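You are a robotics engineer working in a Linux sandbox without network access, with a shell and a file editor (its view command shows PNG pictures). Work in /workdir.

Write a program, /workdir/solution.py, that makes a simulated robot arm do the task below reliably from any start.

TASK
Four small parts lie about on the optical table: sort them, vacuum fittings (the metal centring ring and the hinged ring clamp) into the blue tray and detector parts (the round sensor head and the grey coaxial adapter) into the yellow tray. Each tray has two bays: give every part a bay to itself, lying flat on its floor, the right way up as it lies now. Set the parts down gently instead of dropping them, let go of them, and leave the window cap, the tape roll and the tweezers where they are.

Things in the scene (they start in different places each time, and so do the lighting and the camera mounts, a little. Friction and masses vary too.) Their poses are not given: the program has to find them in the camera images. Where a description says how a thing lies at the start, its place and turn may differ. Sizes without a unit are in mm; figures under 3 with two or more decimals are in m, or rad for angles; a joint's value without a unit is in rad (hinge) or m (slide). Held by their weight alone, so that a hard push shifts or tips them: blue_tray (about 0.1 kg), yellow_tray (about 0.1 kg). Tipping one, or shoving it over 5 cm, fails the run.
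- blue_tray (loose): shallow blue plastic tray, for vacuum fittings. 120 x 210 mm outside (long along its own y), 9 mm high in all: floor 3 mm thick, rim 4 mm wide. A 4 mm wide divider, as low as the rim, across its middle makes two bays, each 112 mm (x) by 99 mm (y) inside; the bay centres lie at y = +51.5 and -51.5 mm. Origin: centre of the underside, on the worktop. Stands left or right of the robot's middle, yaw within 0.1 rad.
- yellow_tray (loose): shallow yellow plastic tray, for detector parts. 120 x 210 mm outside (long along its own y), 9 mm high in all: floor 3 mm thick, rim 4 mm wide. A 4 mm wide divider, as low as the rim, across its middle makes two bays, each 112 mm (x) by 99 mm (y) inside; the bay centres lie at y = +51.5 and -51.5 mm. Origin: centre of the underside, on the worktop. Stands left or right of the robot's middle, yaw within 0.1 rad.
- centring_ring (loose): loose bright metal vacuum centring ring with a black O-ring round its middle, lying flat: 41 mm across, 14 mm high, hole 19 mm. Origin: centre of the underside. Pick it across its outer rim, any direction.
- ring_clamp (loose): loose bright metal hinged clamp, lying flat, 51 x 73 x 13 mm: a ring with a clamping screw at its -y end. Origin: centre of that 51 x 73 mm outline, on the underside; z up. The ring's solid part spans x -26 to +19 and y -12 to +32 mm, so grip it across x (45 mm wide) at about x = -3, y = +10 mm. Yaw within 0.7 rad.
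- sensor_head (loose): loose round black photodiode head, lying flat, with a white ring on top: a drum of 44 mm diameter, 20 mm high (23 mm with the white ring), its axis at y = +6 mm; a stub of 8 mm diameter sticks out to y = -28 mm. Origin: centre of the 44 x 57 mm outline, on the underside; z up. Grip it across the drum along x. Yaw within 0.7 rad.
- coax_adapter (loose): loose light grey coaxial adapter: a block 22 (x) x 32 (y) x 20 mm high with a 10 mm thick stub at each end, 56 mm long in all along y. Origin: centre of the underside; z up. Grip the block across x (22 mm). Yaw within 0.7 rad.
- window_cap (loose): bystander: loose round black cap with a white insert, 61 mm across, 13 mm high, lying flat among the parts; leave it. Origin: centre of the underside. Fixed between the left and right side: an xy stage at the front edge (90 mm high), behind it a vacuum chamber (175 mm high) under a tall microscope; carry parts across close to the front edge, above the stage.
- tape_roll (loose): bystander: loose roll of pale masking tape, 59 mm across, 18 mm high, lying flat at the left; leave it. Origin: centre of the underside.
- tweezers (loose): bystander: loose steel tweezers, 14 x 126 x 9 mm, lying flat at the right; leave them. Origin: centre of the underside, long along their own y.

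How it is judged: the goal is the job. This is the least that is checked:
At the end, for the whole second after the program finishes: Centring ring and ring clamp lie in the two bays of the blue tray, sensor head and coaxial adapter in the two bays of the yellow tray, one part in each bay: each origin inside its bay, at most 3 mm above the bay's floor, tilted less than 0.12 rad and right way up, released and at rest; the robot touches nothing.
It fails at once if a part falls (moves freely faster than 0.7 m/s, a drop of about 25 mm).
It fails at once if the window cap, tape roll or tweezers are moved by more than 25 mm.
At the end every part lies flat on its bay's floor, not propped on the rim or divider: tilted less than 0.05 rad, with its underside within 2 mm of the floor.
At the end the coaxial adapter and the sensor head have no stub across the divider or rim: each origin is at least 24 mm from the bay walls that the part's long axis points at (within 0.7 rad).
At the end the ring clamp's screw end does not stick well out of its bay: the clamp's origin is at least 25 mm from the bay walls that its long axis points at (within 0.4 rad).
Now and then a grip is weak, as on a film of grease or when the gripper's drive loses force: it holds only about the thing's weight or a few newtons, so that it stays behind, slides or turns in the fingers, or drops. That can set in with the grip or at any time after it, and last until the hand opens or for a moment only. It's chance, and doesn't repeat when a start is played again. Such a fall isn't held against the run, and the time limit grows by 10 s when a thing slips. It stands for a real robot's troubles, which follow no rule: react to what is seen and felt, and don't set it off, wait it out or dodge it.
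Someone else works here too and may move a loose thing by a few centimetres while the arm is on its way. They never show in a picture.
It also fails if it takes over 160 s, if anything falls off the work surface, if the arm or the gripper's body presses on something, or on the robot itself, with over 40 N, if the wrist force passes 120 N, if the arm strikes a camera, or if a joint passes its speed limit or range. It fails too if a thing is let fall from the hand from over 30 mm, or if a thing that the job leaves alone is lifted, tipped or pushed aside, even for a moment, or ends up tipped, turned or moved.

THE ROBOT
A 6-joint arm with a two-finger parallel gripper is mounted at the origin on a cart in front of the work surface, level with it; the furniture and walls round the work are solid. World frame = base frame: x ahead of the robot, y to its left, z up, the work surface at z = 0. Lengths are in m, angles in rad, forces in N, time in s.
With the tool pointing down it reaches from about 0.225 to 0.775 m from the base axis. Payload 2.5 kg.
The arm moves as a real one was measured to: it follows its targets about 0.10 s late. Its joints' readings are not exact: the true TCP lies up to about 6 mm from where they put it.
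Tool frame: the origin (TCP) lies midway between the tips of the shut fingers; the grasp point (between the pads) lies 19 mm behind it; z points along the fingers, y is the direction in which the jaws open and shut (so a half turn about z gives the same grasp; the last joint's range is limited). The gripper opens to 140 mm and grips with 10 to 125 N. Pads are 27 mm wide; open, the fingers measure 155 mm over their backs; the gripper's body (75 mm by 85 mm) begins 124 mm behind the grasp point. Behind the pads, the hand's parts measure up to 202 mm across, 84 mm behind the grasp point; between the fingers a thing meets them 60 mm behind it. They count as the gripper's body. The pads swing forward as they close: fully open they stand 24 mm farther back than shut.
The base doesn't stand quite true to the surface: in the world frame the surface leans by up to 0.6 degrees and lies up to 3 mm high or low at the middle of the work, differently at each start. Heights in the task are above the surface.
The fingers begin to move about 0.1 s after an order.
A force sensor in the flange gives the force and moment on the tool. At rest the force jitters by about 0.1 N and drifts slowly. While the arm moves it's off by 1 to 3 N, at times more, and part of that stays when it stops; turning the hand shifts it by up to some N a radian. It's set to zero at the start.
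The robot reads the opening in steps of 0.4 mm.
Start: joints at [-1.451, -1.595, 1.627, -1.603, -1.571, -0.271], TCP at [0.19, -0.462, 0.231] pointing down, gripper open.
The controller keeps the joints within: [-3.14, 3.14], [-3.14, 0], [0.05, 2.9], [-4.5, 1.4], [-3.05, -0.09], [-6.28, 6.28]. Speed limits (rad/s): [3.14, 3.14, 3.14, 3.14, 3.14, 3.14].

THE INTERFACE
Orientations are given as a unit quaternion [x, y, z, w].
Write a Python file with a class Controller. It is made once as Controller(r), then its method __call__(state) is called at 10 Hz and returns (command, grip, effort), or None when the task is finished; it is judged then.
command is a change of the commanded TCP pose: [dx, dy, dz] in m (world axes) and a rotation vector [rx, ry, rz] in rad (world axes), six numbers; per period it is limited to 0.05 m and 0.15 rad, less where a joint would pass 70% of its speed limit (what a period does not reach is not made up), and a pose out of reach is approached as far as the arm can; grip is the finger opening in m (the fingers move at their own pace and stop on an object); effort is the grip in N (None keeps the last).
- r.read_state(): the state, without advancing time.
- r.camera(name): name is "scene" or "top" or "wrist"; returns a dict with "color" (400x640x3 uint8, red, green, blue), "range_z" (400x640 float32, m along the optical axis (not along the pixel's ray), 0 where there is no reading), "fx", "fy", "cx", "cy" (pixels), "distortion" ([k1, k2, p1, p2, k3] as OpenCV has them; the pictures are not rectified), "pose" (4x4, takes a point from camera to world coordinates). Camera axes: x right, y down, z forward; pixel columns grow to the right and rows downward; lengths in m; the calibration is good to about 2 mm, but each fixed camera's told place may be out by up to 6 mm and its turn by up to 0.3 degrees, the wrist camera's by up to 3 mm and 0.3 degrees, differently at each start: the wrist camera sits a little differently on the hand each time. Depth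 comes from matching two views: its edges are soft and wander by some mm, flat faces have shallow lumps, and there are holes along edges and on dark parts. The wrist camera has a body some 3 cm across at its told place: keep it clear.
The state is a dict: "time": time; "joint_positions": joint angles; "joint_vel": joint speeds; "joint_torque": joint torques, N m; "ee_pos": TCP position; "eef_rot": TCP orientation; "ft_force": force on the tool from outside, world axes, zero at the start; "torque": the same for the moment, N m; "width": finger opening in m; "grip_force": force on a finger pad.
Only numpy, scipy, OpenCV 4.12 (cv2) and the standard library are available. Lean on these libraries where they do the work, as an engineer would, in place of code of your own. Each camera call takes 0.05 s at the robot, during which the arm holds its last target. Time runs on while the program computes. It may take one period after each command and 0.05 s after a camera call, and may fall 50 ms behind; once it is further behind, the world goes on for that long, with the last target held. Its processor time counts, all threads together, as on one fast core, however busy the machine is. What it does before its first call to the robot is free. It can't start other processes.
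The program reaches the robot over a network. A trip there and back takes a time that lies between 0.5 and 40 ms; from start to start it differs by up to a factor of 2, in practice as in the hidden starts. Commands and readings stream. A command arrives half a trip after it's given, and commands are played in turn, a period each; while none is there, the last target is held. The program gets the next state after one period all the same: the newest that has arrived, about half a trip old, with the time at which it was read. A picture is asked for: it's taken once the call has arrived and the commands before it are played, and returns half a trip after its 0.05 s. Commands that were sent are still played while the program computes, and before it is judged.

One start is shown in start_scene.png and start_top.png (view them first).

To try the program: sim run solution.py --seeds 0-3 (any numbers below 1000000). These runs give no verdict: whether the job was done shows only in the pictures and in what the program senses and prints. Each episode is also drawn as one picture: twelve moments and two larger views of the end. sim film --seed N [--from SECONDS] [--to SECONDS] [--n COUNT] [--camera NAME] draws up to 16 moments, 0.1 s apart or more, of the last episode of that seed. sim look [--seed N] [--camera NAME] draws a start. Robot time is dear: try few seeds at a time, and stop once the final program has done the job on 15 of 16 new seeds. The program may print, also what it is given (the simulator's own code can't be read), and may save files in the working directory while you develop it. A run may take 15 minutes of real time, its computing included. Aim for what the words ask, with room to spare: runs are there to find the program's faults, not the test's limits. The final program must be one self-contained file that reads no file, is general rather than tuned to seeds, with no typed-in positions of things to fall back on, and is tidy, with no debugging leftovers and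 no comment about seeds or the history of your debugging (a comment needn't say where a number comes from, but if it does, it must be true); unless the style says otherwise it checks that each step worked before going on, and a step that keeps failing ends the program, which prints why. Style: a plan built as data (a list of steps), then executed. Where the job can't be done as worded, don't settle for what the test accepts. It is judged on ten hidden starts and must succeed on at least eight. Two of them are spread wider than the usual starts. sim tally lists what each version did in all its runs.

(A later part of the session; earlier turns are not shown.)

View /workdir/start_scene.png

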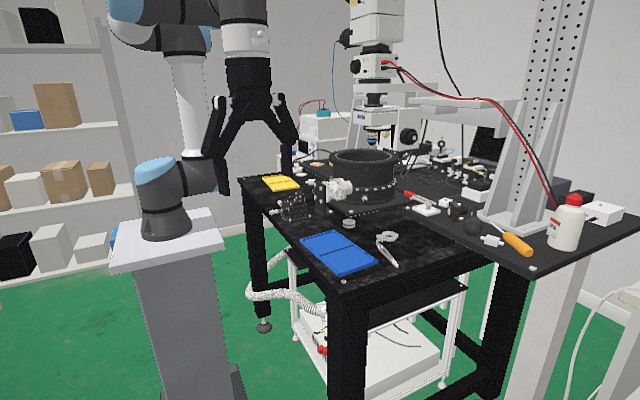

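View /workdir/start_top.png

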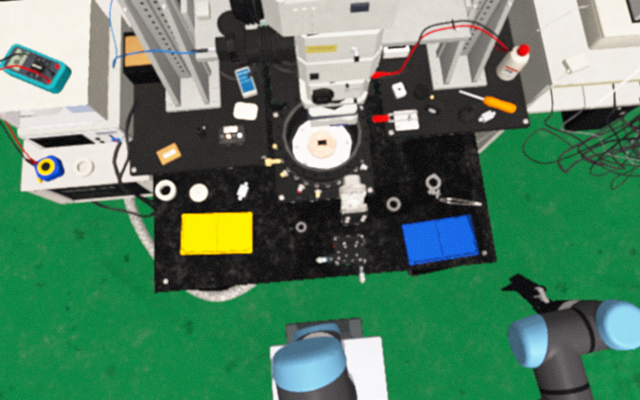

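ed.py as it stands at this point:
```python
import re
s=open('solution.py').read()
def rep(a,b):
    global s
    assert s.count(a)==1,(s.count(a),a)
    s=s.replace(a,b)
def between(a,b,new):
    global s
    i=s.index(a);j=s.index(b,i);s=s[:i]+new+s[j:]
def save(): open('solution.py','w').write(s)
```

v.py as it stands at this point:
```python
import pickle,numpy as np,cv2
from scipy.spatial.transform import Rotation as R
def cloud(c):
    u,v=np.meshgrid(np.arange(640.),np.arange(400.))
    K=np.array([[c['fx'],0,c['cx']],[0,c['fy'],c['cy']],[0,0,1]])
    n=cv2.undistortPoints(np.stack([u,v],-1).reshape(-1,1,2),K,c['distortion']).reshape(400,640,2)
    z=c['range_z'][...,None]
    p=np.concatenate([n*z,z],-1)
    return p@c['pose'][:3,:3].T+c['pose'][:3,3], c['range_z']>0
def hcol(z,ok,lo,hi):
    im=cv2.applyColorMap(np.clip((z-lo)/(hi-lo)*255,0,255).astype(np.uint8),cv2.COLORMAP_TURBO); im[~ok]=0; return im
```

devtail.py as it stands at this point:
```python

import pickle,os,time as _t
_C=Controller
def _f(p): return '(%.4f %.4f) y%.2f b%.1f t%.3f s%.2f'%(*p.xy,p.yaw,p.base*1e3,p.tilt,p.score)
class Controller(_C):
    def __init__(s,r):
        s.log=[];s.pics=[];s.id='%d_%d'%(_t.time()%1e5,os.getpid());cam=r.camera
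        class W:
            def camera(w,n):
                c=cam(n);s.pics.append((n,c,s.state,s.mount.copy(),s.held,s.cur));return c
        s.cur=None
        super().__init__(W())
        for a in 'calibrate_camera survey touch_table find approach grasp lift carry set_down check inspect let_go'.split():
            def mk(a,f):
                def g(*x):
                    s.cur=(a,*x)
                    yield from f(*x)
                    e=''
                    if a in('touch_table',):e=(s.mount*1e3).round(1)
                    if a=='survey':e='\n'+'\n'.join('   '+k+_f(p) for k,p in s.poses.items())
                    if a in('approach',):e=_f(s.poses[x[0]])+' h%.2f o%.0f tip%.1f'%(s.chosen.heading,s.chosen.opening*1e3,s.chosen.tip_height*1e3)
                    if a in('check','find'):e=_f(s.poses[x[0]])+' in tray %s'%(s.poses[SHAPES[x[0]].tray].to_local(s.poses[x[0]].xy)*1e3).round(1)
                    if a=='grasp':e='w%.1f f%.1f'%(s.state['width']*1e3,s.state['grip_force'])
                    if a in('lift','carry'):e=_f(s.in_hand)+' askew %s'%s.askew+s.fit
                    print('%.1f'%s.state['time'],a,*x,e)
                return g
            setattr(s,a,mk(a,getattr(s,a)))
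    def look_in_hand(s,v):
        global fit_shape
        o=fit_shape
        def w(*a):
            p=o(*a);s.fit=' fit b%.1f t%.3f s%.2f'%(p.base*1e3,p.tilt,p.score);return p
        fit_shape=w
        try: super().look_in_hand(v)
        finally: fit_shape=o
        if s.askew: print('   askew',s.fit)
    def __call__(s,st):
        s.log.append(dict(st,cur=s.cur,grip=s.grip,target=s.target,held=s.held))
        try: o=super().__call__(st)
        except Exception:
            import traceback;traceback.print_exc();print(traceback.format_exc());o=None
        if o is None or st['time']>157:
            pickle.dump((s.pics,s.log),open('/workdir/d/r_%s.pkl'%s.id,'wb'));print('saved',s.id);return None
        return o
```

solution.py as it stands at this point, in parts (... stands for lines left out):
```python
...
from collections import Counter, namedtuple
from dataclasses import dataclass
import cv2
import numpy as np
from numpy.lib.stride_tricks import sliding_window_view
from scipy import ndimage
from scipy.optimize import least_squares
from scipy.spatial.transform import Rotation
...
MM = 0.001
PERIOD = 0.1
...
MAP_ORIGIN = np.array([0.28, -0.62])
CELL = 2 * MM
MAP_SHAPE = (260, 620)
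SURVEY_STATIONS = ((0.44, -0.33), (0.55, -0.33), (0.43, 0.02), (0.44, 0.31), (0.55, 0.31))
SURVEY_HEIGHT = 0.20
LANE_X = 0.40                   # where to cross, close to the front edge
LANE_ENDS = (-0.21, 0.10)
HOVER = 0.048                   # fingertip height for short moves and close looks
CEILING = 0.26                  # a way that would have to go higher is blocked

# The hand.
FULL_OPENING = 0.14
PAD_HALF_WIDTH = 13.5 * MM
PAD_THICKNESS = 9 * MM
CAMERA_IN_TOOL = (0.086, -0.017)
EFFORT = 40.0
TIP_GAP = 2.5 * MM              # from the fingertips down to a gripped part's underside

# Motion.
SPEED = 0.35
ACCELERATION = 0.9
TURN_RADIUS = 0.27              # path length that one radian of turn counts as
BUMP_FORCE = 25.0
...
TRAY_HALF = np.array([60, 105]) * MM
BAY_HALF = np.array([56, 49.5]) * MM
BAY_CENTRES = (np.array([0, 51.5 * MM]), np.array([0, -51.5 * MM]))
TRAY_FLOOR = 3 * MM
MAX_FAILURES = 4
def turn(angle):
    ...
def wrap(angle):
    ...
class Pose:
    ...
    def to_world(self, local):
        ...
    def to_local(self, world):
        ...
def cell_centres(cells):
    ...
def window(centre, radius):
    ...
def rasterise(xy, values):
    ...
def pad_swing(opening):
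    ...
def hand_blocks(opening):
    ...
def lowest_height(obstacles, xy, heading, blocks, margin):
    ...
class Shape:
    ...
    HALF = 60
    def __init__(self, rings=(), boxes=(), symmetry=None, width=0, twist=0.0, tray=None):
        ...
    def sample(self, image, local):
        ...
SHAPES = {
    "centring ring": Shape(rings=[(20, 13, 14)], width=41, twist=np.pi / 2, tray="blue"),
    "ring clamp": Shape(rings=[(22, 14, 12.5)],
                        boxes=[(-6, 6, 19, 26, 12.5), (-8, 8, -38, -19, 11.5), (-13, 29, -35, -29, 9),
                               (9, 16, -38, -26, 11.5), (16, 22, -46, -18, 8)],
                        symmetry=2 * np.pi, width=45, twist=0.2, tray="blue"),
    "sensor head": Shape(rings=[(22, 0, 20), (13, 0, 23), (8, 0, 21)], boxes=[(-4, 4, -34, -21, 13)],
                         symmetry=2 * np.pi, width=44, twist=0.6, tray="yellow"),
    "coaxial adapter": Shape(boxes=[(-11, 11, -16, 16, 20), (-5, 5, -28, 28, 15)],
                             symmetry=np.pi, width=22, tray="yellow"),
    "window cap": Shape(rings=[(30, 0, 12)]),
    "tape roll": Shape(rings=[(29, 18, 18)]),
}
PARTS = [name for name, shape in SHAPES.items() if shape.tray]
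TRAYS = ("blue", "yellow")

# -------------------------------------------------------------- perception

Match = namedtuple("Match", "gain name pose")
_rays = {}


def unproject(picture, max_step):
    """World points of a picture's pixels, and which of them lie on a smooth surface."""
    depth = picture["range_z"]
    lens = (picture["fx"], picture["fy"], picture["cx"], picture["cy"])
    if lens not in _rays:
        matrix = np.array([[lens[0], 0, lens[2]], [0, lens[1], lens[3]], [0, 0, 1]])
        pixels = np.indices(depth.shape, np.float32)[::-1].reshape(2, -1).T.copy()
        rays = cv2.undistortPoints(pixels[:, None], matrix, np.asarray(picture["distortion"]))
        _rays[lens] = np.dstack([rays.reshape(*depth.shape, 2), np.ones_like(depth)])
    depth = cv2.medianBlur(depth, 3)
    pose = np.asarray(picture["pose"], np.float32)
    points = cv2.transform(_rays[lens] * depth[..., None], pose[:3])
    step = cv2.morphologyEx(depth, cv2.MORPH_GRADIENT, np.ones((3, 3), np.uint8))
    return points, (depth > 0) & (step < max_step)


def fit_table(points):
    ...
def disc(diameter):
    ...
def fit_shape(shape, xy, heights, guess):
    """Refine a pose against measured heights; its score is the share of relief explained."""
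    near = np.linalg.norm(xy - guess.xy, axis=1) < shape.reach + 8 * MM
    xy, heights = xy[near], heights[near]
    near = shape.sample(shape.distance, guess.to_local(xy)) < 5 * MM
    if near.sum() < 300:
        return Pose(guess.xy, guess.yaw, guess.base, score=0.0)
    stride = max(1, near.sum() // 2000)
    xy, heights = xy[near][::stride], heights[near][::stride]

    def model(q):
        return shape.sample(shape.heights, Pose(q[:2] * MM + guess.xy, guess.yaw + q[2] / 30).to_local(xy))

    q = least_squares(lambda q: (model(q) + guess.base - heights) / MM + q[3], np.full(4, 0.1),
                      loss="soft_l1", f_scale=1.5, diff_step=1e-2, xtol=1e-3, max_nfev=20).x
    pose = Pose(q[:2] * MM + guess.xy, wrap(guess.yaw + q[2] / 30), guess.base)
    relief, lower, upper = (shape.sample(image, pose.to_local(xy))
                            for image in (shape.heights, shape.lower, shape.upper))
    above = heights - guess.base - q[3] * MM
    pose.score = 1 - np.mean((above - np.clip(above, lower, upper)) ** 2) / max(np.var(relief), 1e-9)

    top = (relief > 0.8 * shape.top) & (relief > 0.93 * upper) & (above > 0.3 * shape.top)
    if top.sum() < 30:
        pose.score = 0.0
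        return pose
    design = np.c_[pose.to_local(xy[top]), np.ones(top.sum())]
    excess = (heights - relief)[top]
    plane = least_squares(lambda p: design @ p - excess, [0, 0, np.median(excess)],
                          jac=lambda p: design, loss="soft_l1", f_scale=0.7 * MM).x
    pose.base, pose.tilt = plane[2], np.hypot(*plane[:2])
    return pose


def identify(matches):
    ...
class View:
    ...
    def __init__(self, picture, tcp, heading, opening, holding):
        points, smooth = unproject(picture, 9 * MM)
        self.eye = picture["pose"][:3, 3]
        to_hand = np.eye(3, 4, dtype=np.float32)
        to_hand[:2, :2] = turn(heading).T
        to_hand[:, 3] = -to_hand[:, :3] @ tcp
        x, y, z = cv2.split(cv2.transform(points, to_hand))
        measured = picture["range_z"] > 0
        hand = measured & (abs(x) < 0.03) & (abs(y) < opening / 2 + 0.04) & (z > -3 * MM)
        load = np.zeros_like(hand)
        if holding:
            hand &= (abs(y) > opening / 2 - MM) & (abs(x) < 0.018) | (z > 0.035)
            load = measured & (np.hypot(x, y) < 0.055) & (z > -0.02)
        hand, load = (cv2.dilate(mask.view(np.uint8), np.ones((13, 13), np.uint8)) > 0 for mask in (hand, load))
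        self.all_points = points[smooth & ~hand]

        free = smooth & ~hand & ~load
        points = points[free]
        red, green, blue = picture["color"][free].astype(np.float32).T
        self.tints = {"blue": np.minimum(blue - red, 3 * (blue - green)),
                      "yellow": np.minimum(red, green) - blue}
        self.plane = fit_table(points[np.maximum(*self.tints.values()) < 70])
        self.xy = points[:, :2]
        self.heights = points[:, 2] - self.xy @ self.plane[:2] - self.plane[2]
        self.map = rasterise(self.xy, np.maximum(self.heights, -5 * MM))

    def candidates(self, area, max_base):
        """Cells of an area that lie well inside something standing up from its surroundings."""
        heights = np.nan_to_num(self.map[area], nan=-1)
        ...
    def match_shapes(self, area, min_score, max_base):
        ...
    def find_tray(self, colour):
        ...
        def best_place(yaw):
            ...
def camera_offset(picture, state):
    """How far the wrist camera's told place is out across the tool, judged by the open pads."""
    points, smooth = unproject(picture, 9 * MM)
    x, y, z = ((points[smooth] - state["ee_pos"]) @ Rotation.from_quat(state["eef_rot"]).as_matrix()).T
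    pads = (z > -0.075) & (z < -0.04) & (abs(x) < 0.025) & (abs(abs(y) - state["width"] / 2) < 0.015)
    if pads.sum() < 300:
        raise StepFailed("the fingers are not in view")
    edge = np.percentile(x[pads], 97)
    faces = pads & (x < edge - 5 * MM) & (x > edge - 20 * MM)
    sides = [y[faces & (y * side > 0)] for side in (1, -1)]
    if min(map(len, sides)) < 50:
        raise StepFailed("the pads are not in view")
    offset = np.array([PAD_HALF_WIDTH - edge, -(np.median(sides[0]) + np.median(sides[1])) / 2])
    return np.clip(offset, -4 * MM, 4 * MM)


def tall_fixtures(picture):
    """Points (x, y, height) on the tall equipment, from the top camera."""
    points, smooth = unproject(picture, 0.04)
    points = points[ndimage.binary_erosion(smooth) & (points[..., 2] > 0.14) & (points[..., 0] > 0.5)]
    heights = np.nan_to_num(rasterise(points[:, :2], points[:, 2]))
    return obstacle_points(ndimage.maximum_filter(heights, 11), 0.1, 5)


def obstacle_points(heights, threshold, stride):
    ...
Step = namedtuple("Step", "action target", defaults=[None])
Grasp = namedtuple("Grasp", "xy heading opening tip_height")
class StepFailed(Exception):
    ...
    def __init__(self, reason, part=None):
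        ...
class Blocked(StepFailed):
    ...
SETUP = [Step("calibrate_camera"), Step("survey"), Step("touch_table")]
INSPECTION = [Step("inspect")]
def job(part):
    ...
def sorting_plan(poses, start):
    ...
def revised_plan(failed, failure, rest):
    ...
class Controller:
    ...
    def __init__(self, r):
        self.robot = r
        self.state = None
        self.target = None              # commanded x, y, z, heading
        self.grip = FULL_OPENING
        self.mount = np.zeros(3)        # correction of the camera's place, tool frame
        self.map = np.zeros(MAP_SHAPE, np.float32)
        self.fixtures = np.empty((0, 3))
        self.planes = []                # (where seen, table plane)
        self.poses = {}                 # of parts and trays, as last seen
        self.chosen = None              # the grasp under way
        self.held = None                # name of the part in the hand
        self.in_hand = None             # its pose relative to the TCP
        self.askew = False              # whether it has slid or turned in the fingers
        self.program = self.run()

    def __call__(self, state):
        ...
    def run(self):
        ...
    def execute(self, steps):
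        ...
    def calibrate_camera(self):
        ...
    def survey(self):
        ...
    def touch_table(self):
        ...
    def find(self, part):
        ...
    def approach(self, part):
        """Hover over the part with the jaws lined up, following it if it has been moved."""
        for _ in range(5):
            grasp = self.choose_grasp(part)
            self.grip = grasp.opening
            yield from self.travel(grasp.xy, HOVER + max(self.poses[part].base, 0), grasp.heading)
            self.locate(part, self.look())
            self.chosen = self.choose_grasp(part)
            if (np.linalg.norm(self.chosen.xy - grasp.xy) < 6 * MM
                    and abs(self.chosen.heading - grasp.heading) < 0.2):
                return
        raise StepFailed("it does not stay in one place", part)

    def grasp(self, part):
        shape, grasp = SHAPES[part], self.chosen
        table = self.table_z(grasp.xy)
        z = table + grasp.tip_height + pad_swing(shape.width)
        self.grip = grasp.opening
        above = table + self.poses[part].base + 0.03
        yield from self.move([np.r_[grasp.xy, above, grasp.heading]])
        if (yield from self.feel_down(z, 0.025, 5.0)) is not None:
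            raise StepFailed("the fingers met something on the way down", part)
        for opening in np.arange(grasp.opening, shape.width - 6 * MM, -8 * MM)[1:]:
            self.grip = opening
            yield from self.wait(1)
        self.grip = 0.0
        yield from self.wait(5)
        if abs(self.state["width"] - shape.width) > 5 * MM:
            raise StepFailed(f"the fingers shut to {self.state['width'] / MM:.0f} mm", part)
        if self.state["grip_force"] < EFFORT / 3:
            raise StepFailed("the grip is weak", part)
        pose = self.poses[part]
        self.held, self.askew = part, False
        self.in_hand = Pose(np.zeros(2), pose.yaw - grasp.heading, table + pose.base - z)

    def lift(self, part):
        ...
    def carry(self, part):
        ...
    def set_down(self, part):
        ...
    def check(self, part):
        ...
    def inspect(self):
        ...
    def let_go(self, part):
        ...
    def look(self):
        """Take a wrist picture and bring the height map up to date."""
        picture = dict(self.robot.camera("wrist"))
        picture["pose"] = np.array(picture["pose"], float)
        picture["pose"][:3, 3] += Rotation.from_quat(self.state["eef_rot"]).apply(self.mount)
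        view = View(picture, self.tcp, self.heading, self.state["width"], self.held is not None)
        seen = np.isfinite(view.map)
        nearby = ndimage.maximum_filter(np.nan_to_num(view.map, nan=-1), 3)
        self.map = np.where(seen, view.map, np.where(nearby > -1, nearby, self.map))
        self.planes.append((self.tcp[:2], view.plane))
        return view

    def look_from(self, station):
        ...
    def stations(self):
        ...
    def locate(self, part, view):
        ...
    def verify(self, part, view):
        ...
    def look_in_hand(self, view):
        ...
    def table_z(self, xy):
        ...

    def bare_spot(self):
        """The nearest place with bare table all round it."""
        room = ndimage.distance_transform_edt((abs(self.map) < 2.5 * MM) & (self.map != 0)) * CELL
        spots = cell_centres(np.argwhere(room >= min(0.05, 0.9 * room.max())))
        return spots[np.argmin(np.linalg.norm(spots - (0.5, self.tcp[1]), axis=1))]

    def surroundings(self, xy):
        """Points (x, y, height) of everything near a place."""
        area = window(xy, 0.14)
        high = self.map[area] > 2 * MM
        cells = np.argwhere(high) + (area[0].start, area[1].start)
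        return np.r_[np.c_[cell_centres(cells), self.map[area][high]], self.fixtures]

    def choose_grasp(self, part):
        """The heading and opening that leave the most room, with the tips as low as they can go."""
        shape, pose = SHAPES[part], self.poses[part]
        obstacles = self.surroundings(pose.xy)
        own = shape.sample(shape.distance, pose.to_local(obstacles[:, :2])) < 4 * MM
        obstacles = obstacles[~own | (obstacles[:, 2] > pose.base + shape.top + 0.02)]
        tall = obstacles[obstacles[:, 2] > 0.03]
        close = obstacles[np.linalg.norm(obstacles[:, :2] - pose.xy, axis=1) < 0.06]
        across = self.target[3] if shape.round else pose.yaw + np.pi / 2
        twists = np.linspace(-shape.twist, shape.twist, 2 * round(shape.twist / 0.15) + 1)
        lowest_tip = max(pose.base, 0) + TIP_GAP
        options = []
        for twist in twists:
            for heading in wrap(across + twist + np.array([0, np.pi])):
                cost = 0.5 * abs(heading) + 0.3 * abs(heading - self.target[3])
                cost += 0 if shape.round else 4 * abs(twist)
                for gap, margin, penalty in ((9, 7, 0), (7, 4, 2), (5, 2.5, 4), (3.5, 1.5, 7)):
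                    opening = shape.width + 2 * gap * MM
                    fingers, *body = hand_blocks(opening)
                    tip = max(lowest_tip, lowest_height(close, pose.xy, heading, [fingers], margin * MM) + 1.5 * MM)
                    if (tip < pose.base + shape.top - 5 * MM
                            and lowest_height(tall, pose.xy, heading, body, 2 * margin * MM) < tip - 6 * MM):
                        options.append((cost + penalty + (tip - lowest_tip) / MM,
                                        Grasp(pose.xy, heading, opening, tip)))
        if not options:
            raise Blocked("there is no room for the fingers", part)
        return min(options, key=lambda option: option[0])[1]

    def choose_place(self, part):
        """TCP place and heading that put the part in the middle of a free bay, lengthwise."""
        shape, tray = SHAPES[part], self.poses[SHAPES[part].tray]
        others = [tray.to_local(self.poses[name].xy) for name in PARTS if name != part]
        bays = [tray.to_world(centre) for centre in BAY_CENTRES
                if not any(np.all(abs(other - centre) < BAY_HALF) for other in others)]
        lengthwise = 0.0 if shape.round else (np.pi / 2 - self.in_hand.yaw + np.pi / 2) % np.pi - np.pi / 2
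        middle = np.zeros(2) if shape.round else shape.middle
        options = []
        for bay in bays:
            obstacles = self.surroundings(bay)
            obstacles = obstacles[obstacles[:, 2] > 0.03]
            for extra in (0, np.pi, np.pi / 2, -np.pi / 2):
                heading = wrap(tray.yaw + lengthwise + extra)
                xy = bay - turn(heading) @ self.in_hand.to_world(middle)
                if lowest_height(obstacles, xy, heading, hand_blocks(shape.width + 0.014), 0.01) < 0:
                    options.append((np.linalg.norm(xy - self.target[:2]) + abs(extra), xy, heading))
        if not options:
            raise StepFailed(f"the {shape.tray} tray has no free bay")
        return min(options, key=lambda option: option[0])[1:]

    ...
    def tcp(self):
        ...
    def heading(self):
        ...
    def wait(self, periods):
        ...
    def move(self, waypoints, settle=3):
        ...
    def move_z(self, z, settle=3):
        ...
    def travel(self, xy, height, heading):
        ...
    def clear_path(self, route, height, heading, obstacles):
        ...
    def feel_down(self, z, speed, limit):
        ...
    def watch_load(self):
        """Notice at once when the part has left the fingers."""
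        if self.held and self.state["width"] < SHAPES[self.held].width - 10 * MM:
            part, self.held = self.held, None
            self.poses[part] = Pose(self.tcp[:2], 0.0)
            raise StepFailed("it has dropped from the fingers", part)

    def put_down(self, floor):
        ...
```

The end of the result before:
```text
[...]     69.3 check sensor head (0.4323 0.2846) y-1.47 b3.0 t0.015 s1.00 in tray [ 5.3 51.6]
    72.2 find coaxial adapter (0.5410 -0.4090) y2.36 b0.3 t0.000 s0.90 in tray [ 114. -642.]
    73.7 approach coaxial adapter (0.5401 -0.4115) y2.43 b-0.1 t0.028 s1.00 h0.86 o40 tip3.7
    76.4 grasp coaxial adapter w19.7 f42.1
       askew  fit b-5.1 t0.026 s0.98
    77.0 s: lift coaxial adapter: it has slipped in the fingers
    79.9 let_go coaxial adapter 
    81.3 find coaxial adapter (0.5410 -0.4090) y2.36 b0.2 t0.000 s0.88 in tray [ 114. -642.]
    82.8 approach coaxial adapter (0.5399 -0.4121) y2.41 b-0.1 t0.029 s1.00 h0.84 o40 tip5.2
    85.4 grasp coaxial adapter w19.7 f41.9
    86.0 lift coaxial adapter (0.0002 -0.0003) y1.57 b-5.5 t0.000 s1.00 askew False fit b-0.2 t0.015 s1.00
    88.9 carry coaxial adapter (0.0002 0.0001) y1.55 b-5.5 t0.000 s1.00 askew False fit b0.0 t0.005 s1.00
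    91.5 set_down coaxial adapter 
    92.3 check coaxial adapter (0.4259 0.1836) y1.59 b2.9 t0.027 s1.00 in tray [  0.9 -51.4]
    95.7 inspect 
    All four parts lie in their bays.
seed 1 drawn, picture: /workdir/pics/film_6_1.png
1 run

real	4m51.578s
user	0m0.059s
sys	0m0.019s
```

```bash
cd /workdir; rm d/r_*; cat > e3.py <<'E'
from ed import *
rep('''def unproject(picture, max_step):
    """World points of a picture's pixels, and which of them lie on a smooth surface."""''','''def unproject(picture):
    """World points of a picture's pixels, and the depth step round each (infinite in holes)."""''')
rep("return points, (depth > 0) & (step < max_step)","return points, np.where(depth > 0, step, np.inf)")
rep('''        points, smooth = unproject(picture, 9 * MM)
        self.eye''','''        points, step = unproject(picture)
        smooth = cv2.morphologyEx((step < 9 * MM).view(np.uint8), cv2.MORPH_OPEN, np.ones((3, 3), np.uint8)) > 0
        self.eye''')
rep('''    points, smooth = unproject(picture, 9 * MM)
    x, y, z = ((points[smooth] -''','''    points, step = unproject(picture)
    x, y, z = ((points[step < 9 * MM] -''')
rep('''    points, smooth = unproject(picture, 0.04)
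    points = points[ndimage.binary_erosion(smooth)''','''    points, step = unproject(picture)
    points = points[ndimage.binary_erosion(step < 0.04)''')
rep('''np.maximum(self.heights, -5 * MM))
''','''np.maximum(self.heights, -5 * MM))
        # Soft edges trail off into slopes that are not there; obstacles are judged without them.
        firm = step[free] < 3.5 * MM
        self.firm_map = rasterise(self.xy[firm], np.maximum(self.heights[firm], -5 * MM))
''')
rep('''        seen = np.isfinite(view.map)
        nearby = ndimage.maximum_filter(np.nan_to_num(view.map, nan=-1), 3)
        self.map = np.where(seen, view.map, np.where(nearby > -1, nearby, self.map))
''','''        nearby = ndimage.maximum_filter(np.nan_to_num(view.firm_map, nan=-1), 3)
        self.fresh = nearby > -1
        self.map = np.where(np.isfinite(view.firm_map), view.firm_map, np.where(self.fresh, nearby, self.map))
''')
rep('''        self.fixtures = np.empty''','''        self.fresh = np.zeros(MAP_SHAPE, bool)      # cells seen in the newest picture
        self.fixtures = np.empty''')
between("    def surroundings(","        tall = obstacles[obstacles",'''    def surroundings(self, xy, cells=True):
        """Points (x, y, height) of what stands near a place, within the given cells of the map."""
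        area = window(xy, 0.14)
        high = ((self.map > 2 * MM) & cells)[area]
        return np.c_[cell_centres(np.argwhere(high) + (area[0].start, area[1].start)), self.map[area][high]]

    def choose_grasp(self, part, close_up):
        """The heading and opening that leave the most room, with the tips as low as they can go."""
        shape, pose = SHAPES[part], self.poses[part]
        obstacles = [self.fixtures]
        # The part is not its own obstacle; older or farther pictures show it a few mm off.
        for cells, blur in ((self.fresh, 5 * MM if close_up else 11 * MM), (~self.fresh, 11 * MM)):
            points = self.surroundings(pose.xy, cells)
            apart = shape.sample(shape.distance, pose.to_local(points[:, :2])) > blur
            obstacles.append(points[apart | (points[:, 2] > pose.base + shape.top + 0.02)])
        obstacles = np.concatenate(obstacles)
''')
rep('''            obstacles = self.surroundings(bay)
''','''            obstacles = np.r_[self.surroundings(bay), self.fixtures]
''')
rep("((9, 7, 0), (7, 4, 2), (5, 2.5, 4), (3.5, 1.5, 7))","((9, 7, 0), (7, 4.5, 2), (5, 3, 4), (3.5, 2, 7))")
between("        for _ in range(5):\n            grasp = self.choose_grasp","        raise StepFailed(\"it does not stay",'''        self.chosen = self.choose_grasp(part, close_up=False)
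        for _ in range(5):
            aim = self.chosen
            self.grip = aim.opening
            yield from self.travel(aim.xy, HOVER + max(self.poses[part].base, 0), aim.heading)
            self.locate(part, self.look())
            self.chosen = self.choose_grasp(part, close_up=True)
            if np.linalg.norm(self.chosen.xy - aim.xy) < 8 * MM and abs(self.chosen.heading - aim.heading) < 0.35:
                return
''')
rep('''if abs(self.state["width"] - shape.width) > 5 * MM:''','''if not -8 * MM < self.state["width"] - shape.width < 4 * MM:''')
rep("SHAPES[self.held].width - 10 * MM","SHAPES[self.held].width - 12 * MM")
rep("EFFORT = 40.0","EFFORT = 30.0")
rep("np.mean((above - np.clip(above, lower, upper)) ** 2) / max(np.var(relief), 1e-9)","np.mean(np.minimum(abs(above - np.clip(above, lower, upper)), shape.top) ** 2) / max(np.var(relief), 1e-9)")
save()
E
python3 e3.py
python3 - <<'E'
s=open('/workdir/devtail.py').read()
s=s.replace("pickle.dump((s.pics,s.log),open('/workdir/d/r_%s.pkl'%s.id,'wb'))","s.dump()")
s+='''    def dump(s):
        pickle.dump(s.log,open('/workdir/d/r_%s.log'%s.id,'wb'))
        for i,(n,c,*r) in enumerate(s.pics):
            c=dict(c);c['range_z']=(np.clip(c['range_z'],0,3)*2e4).astype(np.uint16)
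            pickle.dump((n,c,*r),open('/workdir/d/r_%s_%02d.pic'%(s.id,i),'wb'))
'''
open('/workdir/devtail.py','w').write(s)
E
python3 -c "
from v import *
import glob,solution as S
rows=[]
for f in sorted(glob.glob('d/s_*')):
  d,log=pickle.load(open(f,'rb'))
  C=S.Controller.__new__(S.Controller);C.mount=np.zeros(3);C.held=None;C.map=np.zeros(S.MAP_SHAPE,np.float32);C.planes=[]
  for t,c,s in d:
    if t[0] not in 'RML':continue
    class Rb:
      def camera(s_,n):return c
    C.robot=Rb();C.state=s;v=C.look()
  m=C.map[::-1,::-1];im=hcol(m,m!=0,-.002,.025);im[m>.04]=255;rows.append(cv2.resize(im[20:],None,fx=2.6,fy=2.6,interpolation=0))
cv2.imwrite('m.png',np.vstack(rows))"
```

View /workdir/m.png

View /workdir/pics/film_6_1.png

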